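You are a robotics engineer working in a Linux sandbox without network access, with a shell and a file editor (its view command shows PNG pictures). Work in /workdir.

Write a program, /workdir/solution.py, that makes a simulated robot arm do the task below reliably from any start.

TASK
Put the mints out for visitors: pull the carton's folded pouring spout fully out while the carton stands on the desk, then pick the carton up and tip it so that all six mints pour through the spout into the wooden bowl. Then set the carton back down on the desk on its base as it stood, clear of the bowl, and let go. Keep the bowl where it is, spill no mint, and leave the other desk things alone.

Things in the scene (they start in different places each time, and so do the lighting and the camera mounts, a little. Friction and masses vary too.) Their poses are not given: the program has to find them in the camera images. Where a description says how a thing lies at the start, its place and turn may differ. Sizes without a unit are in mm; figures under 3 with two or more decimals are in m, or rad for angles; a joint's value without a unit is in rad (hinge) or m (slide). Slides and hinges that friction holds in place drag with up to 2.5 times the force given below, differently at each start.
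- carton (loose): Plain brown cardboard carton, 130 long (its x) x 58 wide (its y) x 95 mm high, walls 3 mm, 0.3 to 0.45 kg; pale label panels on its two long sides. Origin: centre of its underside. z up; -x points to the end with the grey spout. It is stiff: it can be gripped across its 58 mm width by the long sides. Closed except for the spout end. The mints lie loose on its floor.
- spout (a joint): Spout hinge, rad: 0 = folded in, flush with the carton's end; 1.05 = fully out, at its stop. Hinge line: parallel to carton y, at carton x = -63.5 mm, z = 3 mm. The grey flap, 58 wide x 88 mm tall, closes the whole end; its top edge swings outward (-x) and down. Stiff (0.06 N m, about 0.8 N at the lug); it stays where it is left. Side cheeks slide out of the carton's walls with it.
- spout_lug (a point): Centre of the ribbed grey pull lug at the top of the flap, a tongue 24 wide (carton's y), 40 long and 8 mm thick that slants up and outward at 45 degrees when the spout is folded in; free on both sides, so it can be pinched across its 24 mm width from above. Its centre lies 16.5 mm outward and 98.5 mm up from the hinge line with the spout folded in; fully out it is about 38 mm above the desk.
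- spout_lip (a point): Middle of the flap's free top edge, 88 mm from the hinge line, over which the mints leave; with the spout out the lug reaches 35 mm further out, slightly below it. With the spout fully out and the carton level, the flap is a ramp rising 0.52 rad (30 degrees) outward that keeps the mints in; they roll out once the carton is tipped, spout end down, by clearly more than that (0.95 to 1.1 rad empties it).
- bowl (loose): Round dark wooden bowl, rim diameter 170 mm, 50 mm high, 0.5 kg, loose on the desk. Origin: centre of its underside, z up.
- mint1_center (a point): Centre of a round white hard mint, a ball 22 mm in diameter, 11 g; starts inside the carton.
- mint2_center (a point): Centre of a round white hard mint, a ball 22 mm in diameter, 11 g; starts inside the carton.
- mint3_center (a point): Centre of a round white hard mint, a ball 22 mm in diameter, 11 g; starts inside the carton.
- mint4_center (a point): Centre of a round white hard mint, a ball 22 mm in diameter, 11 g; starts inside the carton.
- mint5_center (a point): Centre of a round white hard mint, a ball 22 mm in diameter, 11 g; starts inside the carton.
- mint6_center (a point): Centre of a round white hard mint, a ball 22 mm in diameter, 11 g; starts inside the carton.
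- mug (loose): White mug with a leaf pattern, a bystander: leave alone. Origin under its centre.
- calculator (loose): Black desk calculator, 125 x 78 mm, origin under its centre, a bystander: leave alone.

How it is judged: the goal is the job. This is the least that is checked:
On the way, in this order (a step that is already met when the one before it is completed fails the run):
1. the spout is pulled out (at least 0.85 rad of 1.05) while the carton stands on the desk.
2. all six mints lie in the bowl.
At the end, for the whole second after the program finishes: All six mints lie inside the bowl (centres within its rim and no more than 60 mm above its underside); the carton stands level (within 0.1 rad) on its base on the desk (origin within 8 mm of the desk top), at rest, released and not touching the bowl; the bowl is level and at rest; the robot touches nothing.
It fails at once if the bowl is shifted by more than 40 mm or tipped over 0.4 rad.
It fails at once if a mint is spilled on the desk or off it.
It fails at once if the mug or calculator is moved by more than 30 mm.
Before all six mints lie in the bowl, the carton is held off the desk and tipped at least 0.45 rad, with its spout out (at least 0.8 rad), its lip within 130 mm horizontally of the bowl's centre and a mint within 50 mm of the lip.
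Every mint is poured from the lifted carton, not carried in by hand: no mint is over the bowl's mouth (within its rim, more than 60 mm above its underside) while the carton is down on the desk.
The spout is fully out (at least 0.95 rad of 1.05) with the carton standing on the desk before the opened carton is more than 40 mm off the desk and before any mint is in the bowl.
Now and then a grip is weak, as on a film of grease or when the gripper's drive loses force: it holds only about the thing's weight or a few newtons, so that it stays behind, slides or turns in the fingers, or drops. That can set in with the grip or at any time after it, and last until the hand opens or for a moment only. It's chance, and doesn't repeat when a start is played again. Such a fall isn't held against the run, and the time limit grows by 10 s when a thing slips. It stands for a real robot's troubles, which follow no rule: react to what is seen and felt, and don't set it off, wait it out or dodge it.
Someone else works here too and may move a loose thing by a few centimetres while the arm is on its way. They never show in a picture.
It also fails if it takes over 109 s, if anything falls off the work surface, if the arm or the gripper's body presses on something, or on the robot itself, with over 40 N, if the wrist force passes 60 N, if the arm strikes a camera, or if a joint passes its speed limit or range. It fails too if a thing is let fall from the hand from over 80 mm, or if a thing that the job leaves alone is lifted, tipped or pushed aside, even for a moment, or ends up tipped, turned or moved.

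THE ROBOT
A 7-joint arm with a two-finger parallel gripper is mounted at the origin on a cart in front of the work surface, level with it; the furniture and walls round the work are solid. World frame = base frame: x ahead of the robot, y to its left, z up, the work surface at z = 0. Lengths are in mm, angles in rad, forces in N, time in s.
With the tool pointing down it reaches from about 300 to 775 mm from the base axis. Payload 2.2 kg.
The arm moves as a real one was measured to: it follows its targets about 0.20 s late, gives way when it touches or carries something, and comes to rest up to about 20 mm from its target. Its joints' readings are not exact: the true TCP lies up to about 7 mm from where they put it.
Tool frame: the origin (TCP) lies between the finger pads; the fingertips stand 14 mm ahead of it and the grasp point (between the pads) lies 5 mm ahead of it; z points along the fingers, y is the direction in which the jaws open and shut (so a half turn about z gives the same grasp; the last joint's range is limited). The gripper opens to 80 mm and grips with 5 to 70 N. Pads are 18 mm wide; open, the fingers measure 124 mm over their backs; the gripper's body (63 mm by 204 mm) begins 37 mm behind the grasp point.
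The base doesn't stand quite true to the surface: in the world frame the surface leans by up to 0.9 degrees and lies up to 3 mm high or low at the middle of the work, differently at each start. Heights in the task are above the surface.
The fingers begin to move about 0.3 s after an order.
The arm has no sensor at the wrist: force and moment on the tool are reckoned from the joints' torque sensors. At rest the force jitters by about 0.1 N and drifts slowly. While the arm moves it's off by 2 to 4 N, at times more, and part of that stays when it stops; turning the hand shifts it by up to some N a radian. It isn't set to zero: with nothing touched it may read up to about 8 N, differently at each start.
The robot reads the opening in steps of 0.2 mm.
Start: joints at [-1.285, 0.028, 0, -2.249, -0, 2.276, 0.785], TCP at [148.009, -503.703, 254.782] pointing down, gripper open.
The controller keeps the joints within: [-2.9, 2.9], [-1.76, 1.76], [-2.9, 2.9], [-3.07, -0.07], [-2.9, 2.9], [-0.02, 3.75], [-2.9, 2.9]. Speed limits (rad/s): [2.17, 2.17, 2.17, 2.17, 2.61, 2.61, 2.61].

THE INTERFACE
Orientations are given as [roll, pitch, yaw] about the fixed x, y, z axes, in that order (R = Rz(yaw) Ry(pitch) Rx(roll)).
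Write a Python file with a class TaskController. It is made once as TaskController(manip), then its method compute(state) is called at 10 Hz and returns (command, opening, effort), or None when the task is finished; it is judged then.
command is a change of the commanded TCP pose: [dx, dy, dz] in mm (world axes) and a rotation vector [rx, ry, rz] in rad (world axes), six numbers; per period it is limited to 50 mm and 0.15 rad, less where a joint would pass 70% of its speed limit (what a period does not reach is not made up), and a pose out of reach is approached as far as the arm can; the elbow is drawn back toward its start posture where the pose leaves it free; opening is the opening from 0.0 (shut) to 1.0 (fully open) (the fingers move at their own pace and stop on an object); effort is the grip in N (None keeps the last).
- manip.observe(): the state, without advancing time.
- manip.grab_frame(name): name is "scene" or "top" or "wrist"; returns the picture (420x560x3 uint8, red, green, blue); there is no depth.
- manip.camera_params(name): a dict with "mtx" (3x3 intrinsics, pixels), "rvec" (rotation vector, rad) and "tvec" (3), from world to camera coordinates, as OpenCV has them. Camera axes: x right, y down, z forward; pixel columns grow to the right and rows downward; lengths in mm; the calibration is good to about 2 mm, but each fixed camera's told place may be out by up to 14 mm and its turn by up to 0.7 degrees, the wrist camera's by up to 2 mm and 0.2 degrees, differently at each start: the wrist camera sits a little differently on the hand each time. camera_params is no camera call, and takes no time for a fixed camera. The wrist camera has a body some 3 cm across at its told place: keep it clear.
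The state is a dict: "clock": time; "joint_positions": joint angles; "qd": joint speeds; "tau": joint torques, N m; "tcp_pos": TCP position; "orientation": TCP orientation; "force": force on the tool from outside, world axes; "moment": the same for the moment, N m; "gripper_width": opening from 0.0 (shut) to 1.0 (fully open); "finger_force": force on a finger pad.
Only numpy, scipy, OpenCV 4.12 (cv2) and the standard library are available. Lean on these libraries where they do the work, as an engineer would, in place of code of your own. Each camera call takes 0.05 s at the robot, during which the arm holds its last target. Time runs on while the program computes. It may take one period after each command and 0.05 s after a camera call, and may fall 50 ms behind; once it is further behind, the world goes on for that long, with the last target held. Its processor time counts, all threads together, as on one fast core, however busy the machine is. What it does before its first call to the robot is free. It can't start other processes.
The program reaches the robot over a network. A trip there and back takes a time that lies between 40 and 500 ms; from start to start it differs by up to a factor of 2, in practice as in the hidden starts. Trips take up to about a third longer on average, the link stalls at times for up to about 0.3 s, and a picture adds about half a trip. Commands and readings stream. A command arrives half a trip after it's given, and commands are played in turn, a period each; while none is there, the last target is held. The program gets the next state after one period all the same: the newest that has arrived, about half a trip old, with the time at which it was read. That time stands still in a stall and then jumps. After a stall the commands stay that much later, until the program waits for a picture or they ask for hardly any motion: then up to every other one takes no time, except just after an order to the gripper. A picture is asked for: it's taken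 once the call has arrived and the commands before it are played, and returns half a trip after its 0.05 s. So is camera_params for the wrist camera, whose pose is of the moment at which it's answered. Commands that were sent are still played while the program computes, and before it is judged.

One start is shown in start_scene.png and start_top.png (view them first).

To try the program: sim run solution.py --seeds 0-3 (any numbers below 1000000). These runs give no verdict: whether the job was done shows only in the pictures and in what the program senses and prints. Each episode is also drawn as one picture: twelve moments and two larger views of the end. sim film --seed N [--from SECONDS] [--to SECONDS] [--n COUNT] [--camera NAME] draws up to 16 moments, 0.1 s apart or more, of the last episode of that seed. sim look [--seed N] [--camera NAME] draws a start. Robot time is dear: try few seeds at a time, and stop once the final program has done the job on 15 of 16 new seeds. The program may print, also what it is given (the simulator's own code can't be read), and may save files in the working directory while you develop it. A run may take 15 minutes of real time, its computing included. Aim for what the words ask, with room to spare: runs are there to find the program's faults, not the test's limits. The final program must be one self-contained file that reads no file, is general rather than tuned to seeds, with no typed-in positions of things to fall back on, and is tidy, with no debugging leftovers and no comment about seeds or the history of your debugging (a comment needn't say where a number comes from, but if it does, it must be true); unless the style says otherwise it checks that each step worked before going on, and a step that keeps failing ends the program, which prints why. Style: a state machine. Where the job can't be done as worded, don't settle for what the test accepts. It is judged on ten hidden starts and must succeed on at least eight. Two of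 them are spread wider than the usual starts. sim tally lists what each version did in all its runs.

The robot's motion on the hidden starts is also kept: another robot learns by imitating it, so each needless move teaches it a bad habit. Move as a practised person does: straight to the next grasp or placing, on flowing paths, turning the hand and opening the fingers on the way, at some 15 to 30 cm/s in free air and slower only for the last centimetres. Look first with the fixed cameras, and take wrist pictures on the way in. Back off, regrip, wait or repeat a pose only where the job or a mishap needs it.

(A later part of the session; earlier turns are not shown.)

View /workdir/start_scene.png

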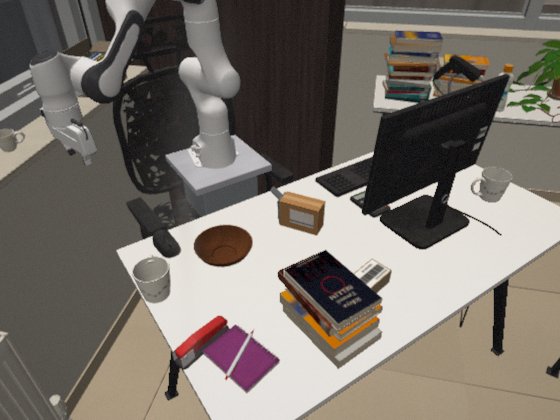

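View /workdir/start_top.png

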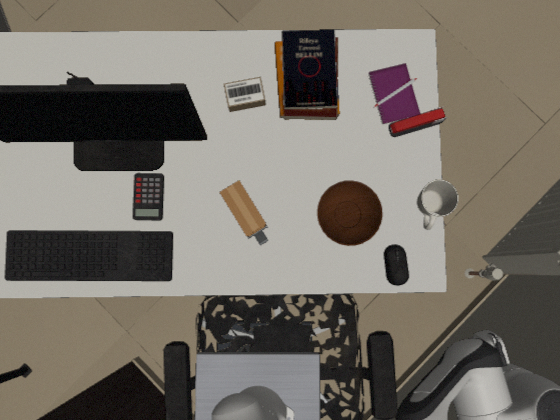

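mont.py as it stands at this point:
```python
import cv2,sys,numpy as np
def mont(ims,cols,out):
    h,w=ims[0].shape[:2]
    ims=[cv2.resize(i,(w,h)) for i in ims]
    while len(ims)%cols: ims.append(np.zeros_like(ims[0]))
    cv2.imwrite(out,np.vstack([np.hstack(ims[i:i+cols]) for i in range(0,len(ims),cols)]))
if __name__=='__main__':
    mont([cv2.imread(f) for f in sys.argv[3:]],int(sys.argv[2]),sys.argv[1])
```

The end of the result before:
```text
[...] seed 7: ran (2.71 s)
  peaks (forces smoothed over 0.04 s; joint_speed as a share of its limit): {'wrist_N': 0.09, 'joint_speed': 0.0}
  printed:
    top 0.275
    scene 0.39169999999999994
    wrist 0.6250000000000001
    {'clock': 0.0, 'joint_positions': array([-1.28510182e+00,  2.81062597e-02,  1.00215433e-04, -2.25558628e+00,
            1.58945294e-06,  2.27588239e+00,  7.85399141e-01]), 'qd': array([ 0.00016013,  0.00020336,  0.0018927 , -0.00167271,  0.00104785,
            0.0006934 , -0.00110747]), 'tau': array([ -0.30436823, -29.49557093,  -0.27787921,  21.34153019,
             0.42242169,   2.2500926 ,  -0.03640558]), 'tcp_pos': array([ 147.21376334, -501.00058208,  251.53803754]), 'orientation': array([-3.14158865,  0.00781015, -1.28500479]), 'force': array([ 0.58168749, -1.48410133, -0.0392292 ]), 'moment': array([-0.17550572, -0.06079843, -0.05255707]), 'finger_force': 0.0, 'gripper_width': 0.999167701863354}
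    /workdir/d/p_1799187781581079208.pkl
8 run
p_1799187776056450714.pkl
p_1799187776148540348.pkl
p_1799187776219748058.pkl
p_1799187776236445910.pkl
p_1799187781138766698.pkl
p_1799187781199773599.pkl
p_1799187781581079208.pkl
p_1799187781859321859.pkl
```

```bash
cd /workdir; cat > a1.py <<'E'
import pickle,glob,cv2,numpy as np
from scipy.spatial.transform import Rotation as Ro
from mont import mont
np.set_printoptions(precision=3,suppress=True)
ims=[]
for f in sorted(glob.glob('d/p_*'))[:8]:
    d=pickle.load(open(f,'rb'))
    for c in ('top','scene','wrist'):
        im,p=d[c];R=cv2.Rodrigues(np.array(p['rvec'],float))[0];C=-R.T@np.ravel(p['tvec'])
        if c=='wrist':
            Rt=Ro.from_euler('xyz',d['st']['orientation']).as_matrix()
            print(c,Rt.T@(C-d['st']['tcp_pos']),(Rt.T@R.T).ravel(),np.array(p['mtx']).ravel()[[0,2,5]])
        else: print(c,C,R[2],np.array(p['mtx']).ravel()[[0,2,5]])
    ims.append(d['scene'][0][120:380,100:440,::-1].repeat(2,0).repeat(2,1))
mont(ims[:6],3,'m.png')
d=pickle.load(open(sorted(glob.glob('d/p_*'))[3],'rb'))
out=[]
for c in ('top','scene'):
    im,p=d[c]; big=cv2.resize(im[...,::-1],None,fx=3,fy=3,interpolation=cv2.INTER_CUBIC)
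    for x in range(200,1100,100):
        for y in range(-500,600,100):
            u=cv2.projectPoints(np.array([[x,y,0.]]),np.array(p['rvec']),np.array(p['tvec']),np.array(p['mtx']),None)[0].ravel()*3+1
            u=tuple(int(v) for v in u);cv2.circle(big,u,3,(0,255,0),-1);cv2.putText(big,'%d,%d'%(x/100,y/100),u,0,.45,(255,80,0),1)
    cv2.imwrite('g_%s.png'%c,big)
E
python3 a1.py
```

View /workdir/g_top.png

View /workdir/g_scene.png

View /workdir/m.png

```text
top [ 408.524  -53.616 1388.458] [ 0.065 -0.002 -0.998] [536.174 284.903 213.657]
scene [1419.986 -603.037  847.175] [-0.677  0.427 -0.6  ] [436.992 277.162 216.087]
wrist [ 65.793  15.098 -77.094] [ 0.    -0.951 -0.309  1.     0.    -0.     0.    -0.309  0.951] [465.195 284.656 204.746]
top [ 380.816  -80.93  1423.852] [ 0.105  0.015 -0.994] [536.174 284.903 213.657]
scene [1380.259 -627.28   859.5  ] [-0.673  0.427 -0.603] [436.992 277.162 216.087]
wrist [ 65.79   15.099 -77.092] [ 0.    -0.951 -0.309  1.     0.    -0.     0.    -0.309  0.951] [465.195 284.656 204.746]
top [ 377.81   -72.149 1413.77 ] [ 0.1    0.002 -0.995] [536.174 284.903 213.657]
scene [1381.704 -608.597  876.689] [-0.668  0.425 -0.611] [436.992 277.162 216.087]
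wrist [ 65.792  15.099 -77.093] [ 0.    -0.951 -0.309  1.     0.    -0.     0.    -0.309  0.951] [465.195 284.656 204.746]
top [ 401.772  -58.779 1400.734] [ 0.101  0.007 -0.995] [536.174 284.903 213.657]
scene [1389.99  -631.667  860.715] [-0.688  0.431 -0.584] [436.992 277.162 216.087]
wrist [ 65.792  15.101 -77.093] [ 0.    -0.951 -0.309  1.     0.    -0.     0.    -0.309  0.951] [465.195 284.656 204.746]
top [ 371.11   -76.822 1413.018] [ 0.112  0.008 -0.994] [536.174 284.903 213.657]
scene [1398.829 -602.431  854.151] [-0.683  0.427 -0.592] [436.992 277.162 216.087]
wrist [ 65.793  15.098 -77.095] [ 0.    -0.951 -0.309  1.     0.    -0.     0.    -0.309  0.951] [465.195 284.656 204.746]
top [ 406.987  -53.063 1384.137] [ 0.096 -0.01  -0.995] [536.174 284.903 213.657]
scene [1407.611 -593.449  883.144] [-0.682  0.401 -0.612] [436.992 277.162 216.087]
wrist [ 65.791  15.099 -77.092] [ 0.    -0.951 -0.309  1.     0.    -0.     0.    -0.309  0.951] [465.195 284.656 204.746]
top [ 380.264  -65.627 1385.308] [ 0.097 -0.017 -0.995] [536.174 284.903 213.657]
scene [1368.404 -621.676  856.901] [-0.674  0.44  -0.594] [436.992 277.162 216.087]
wrist [ 65.796  15.093 -77.096] [ 0.    -0.951 -0.309  1.     0.    -0.     0.    -0.309  0.951] [465.195 284.656 204.746]
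top [ 390.237  -78.236 1420.673] [ 0.088  0.003 -0.996] [536.174 284.903 213.657]
scene [1418.698 -591.507  879.369] [-0.686  0.41  -0.601] [436.992 277.162 216.087]
wrist [ 65.792  15.096 -77.091] [ 0.    -0.951 -0.309  1.     0.    -0.     0.    -0.309  0.951] [465.195 284.656 204.746]
```

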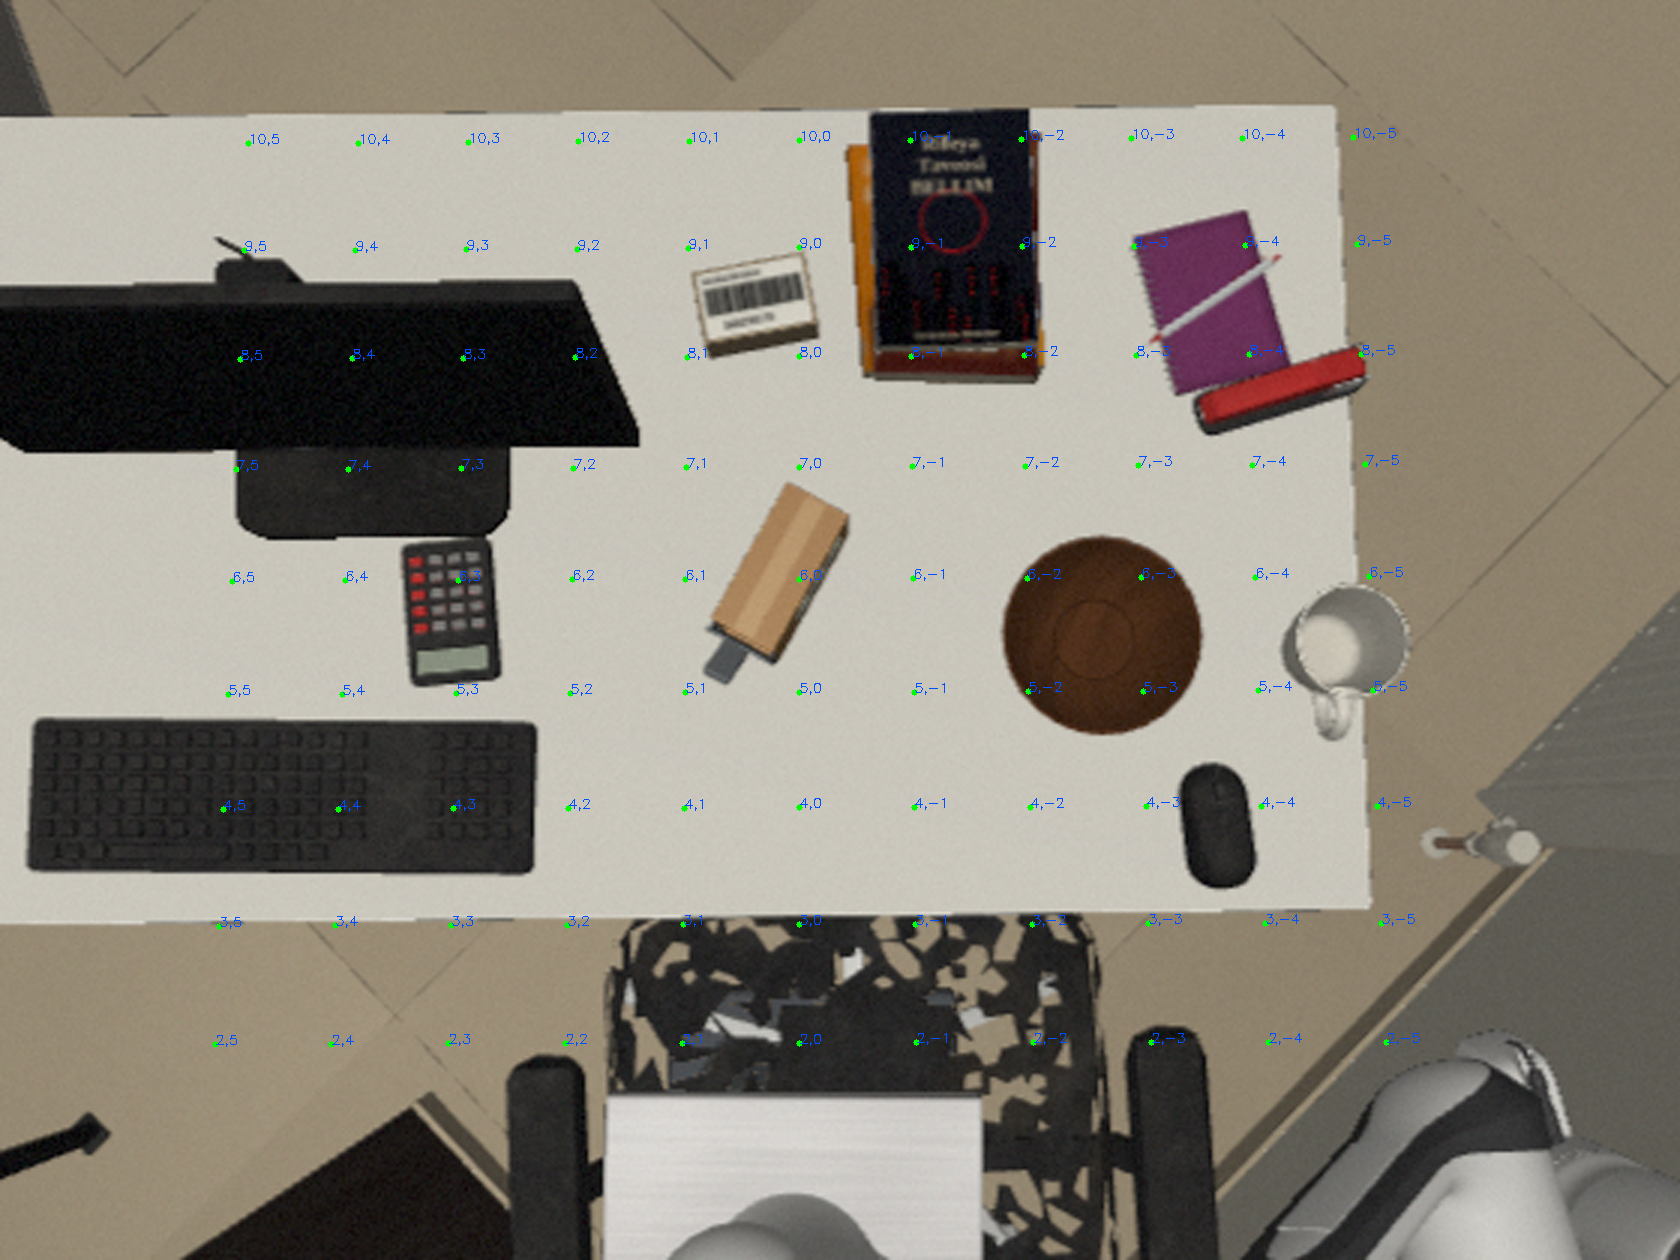

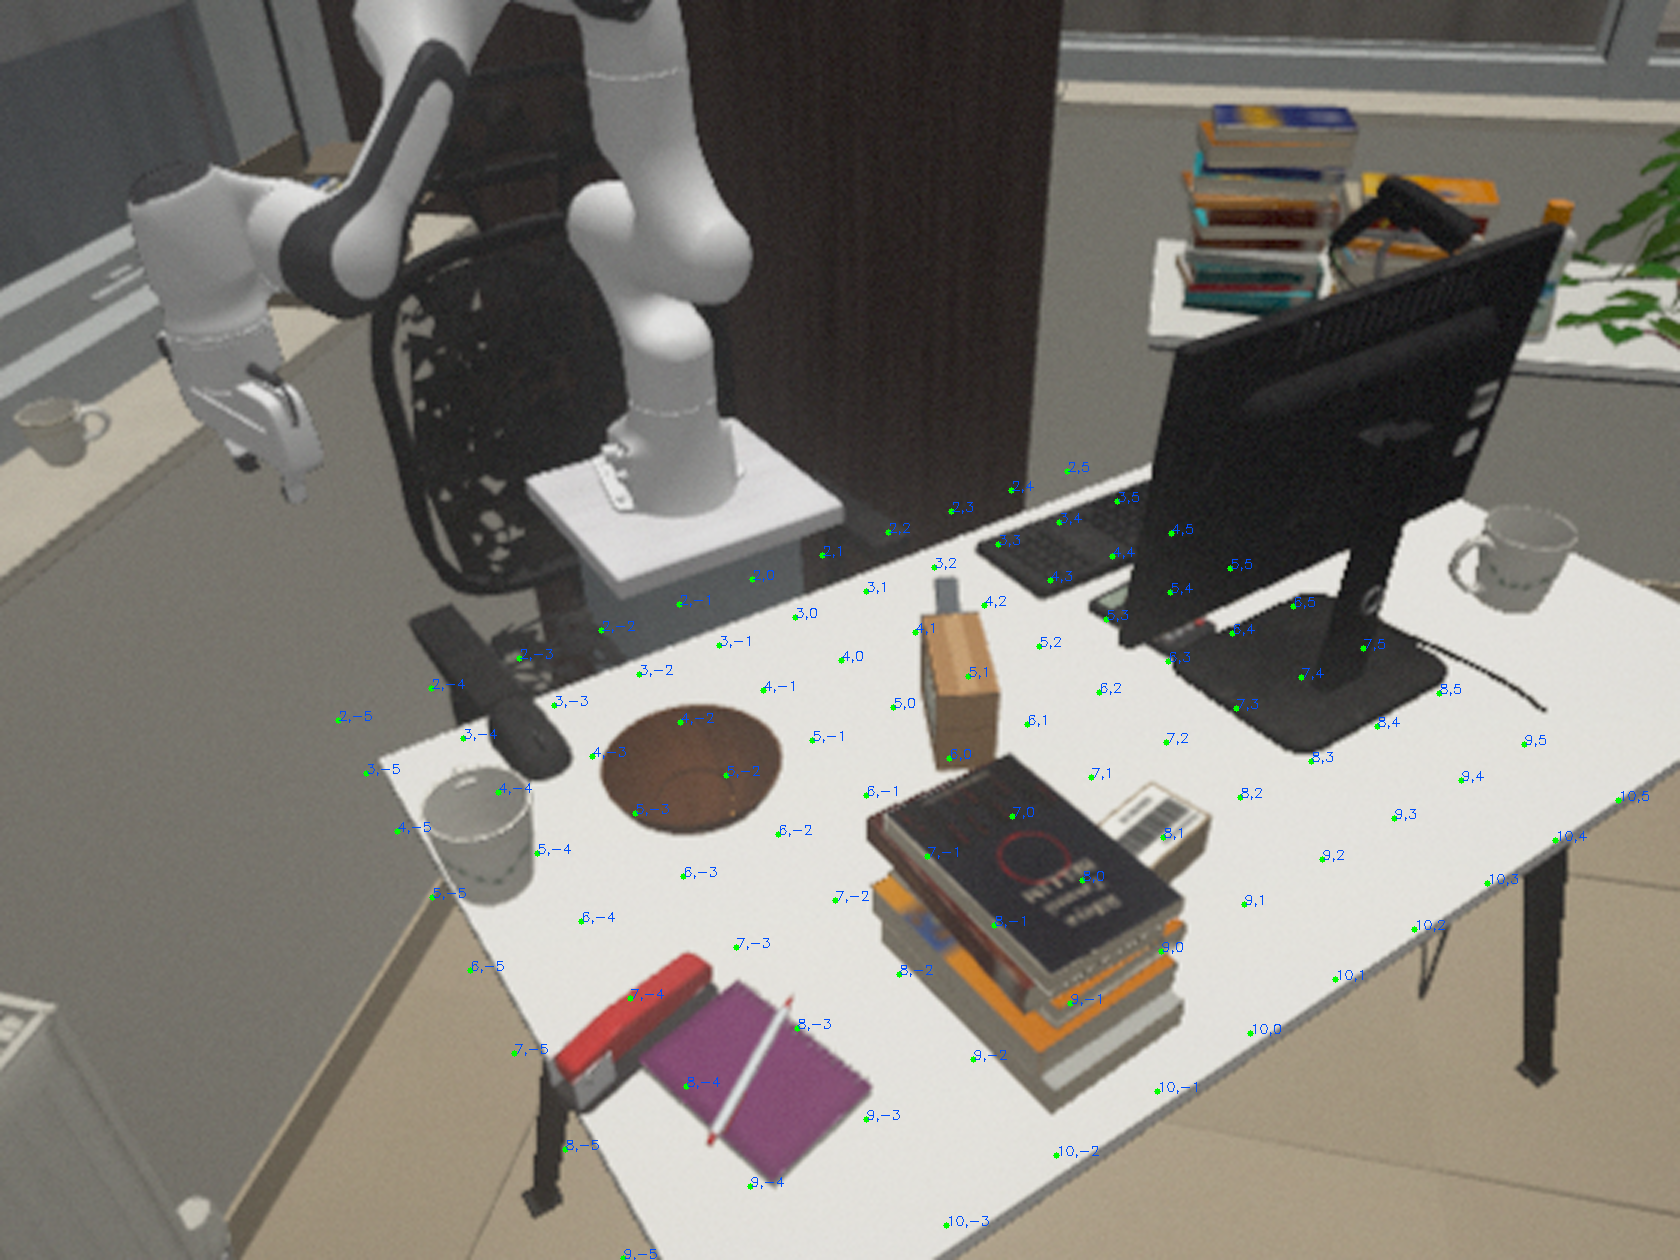

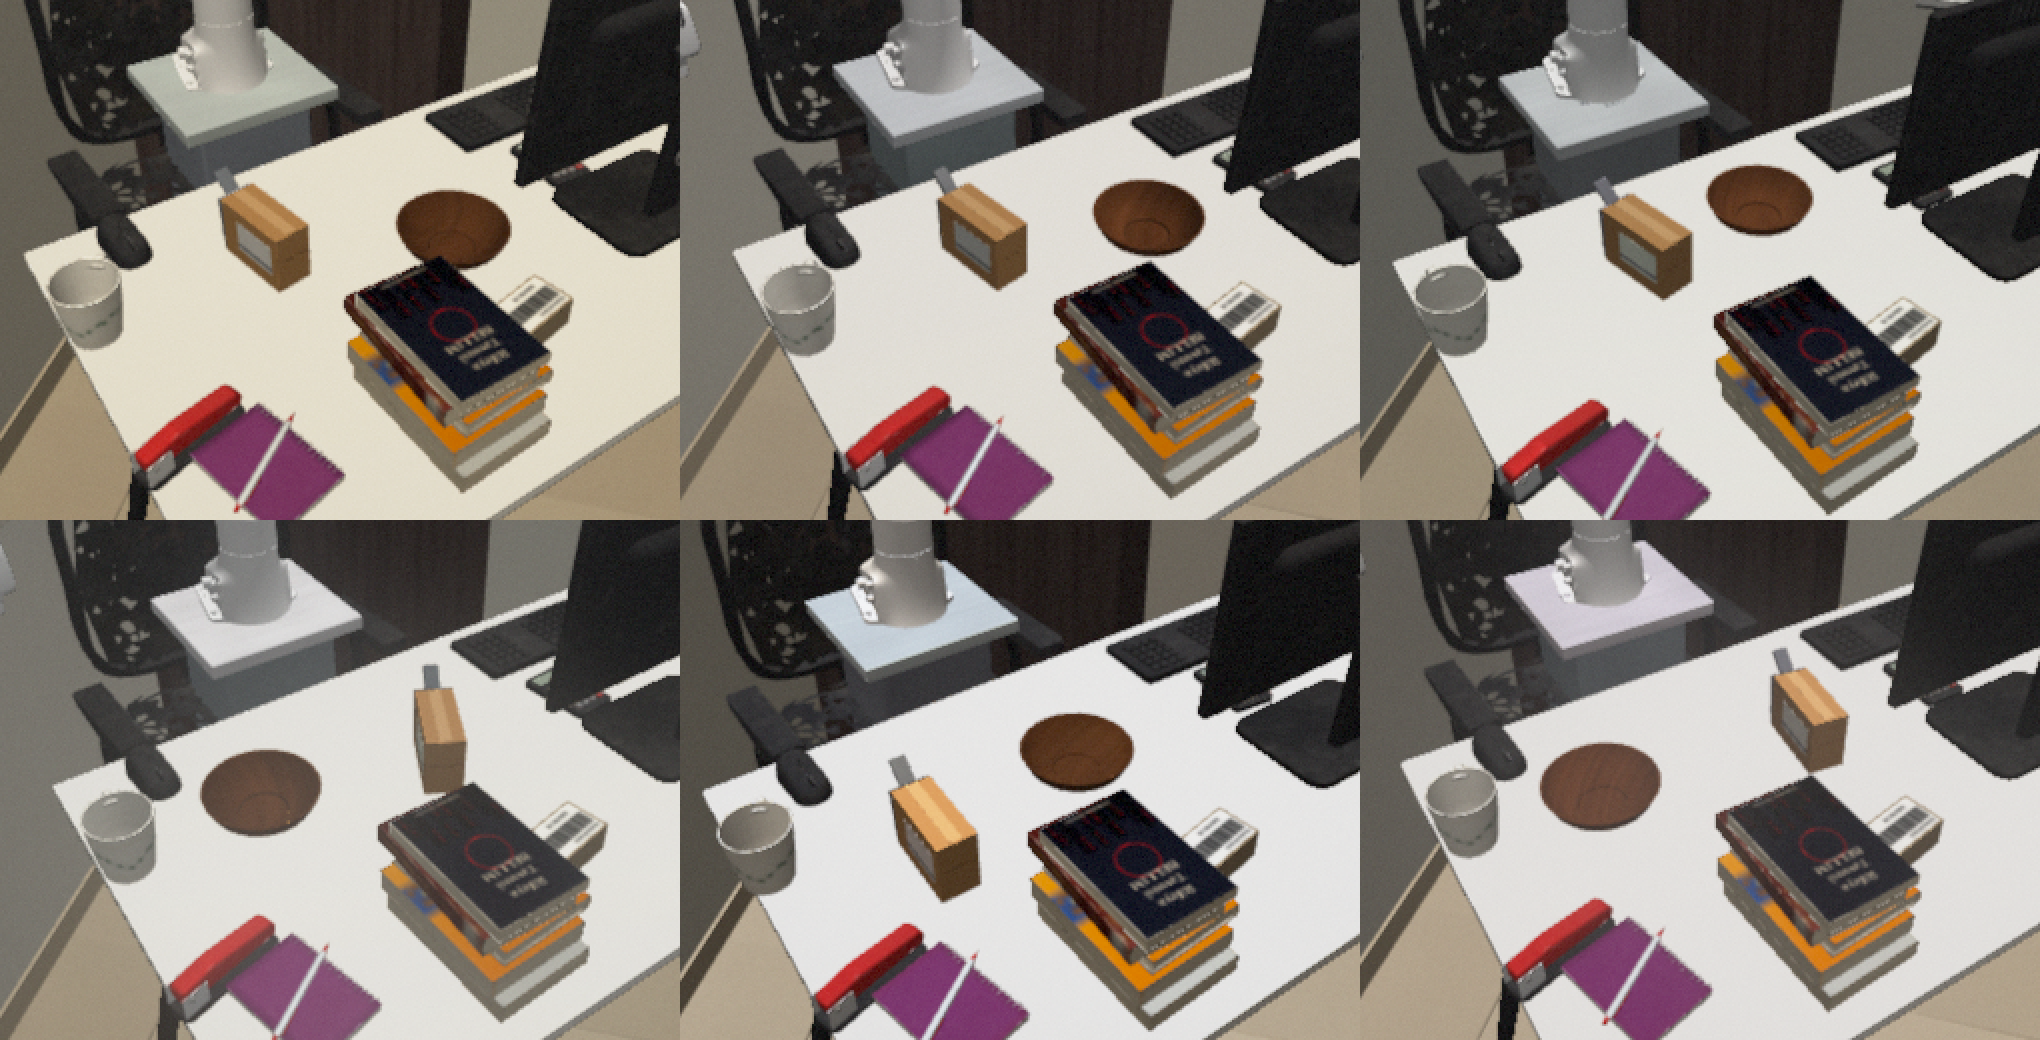

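```bash
cd /workdir; cat > a2.py <<'E'
import pickle,glob,cv2,numpy as np
from mont import mont
np.set_printoptions(precision=1,suppress=True)
F=sorted(glob.glob('d/p_*'))
d=pickle.load(open(F[3],'rb'))
def P(p): return np.array(p['mtx'])@np.c_[cv2.Rodrigues(np.array(p['rvec'],float))[0],np.ravel(p['tvec'])]
for n,a,b in [('mon bot',(638,445),(1122,643)),('mon top',(582,298),(1180,347)),('book',(875,345),(1010,757)),('book',(1028,340),(885,812)),('book',(1028,110),(1050,975)),('box',(692,270),(1210,818)),('mug',(1352,640),(478,803)),('stap',(1203,410),(700,962))]:
    X=cv2.triangulatePoints(P(d['top'][1]),P(d['scene'][1]),(np.array(a,float)-1)/3,(np.array(b,float)-1)/3).ravel();print(n,X[:3]/X[3])
ims=[]
for f in [F[0],F[3],F[4],F[6]]:
    d=pickle.load(open(f,'rb'))
    for c in ('top','scene'):
        im=d[c][0][60:340,100:470];h=cv2.cvtColor(im,cv2.COLOR_RGB2HSV)
        ims+=[im[...,::-1],cv2.applyColorMap(np.clip(h[...,0].astype(int)*8,0,255).astype('u1'),cv2.COLORMAP_JET),cv2.applyColorMap(h[...,1],cv2.COLORMAP_JET)]
mont(ims,6,'m.png')
E
python3 a2.py; for s in $(seq 12 41); do sim look --seed $s --camera top >/dev/null; done; python3 - <<'E'
import cv2
from mont import mont
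mont([cv2.imread('pics/look_%d.png'%i)[60:320,130:470] for i in range(15,45)],6,'m2.png')
E
```

View /workdir/m.png

View /workdir/m2.png

```text
mon bot [688.3 123.7 146.7]
mon top [711.1 115.3 448.7]
book [765.6 -67.  152. ]
book [ 767.4 -190.1  154.2]
book [ 959.9 -190.3  151.9]
box [854.8  88.2  73.8]
mug [ 532.7 -449.   112.7]
stap [ 737.1 -348.7   48.7]
```

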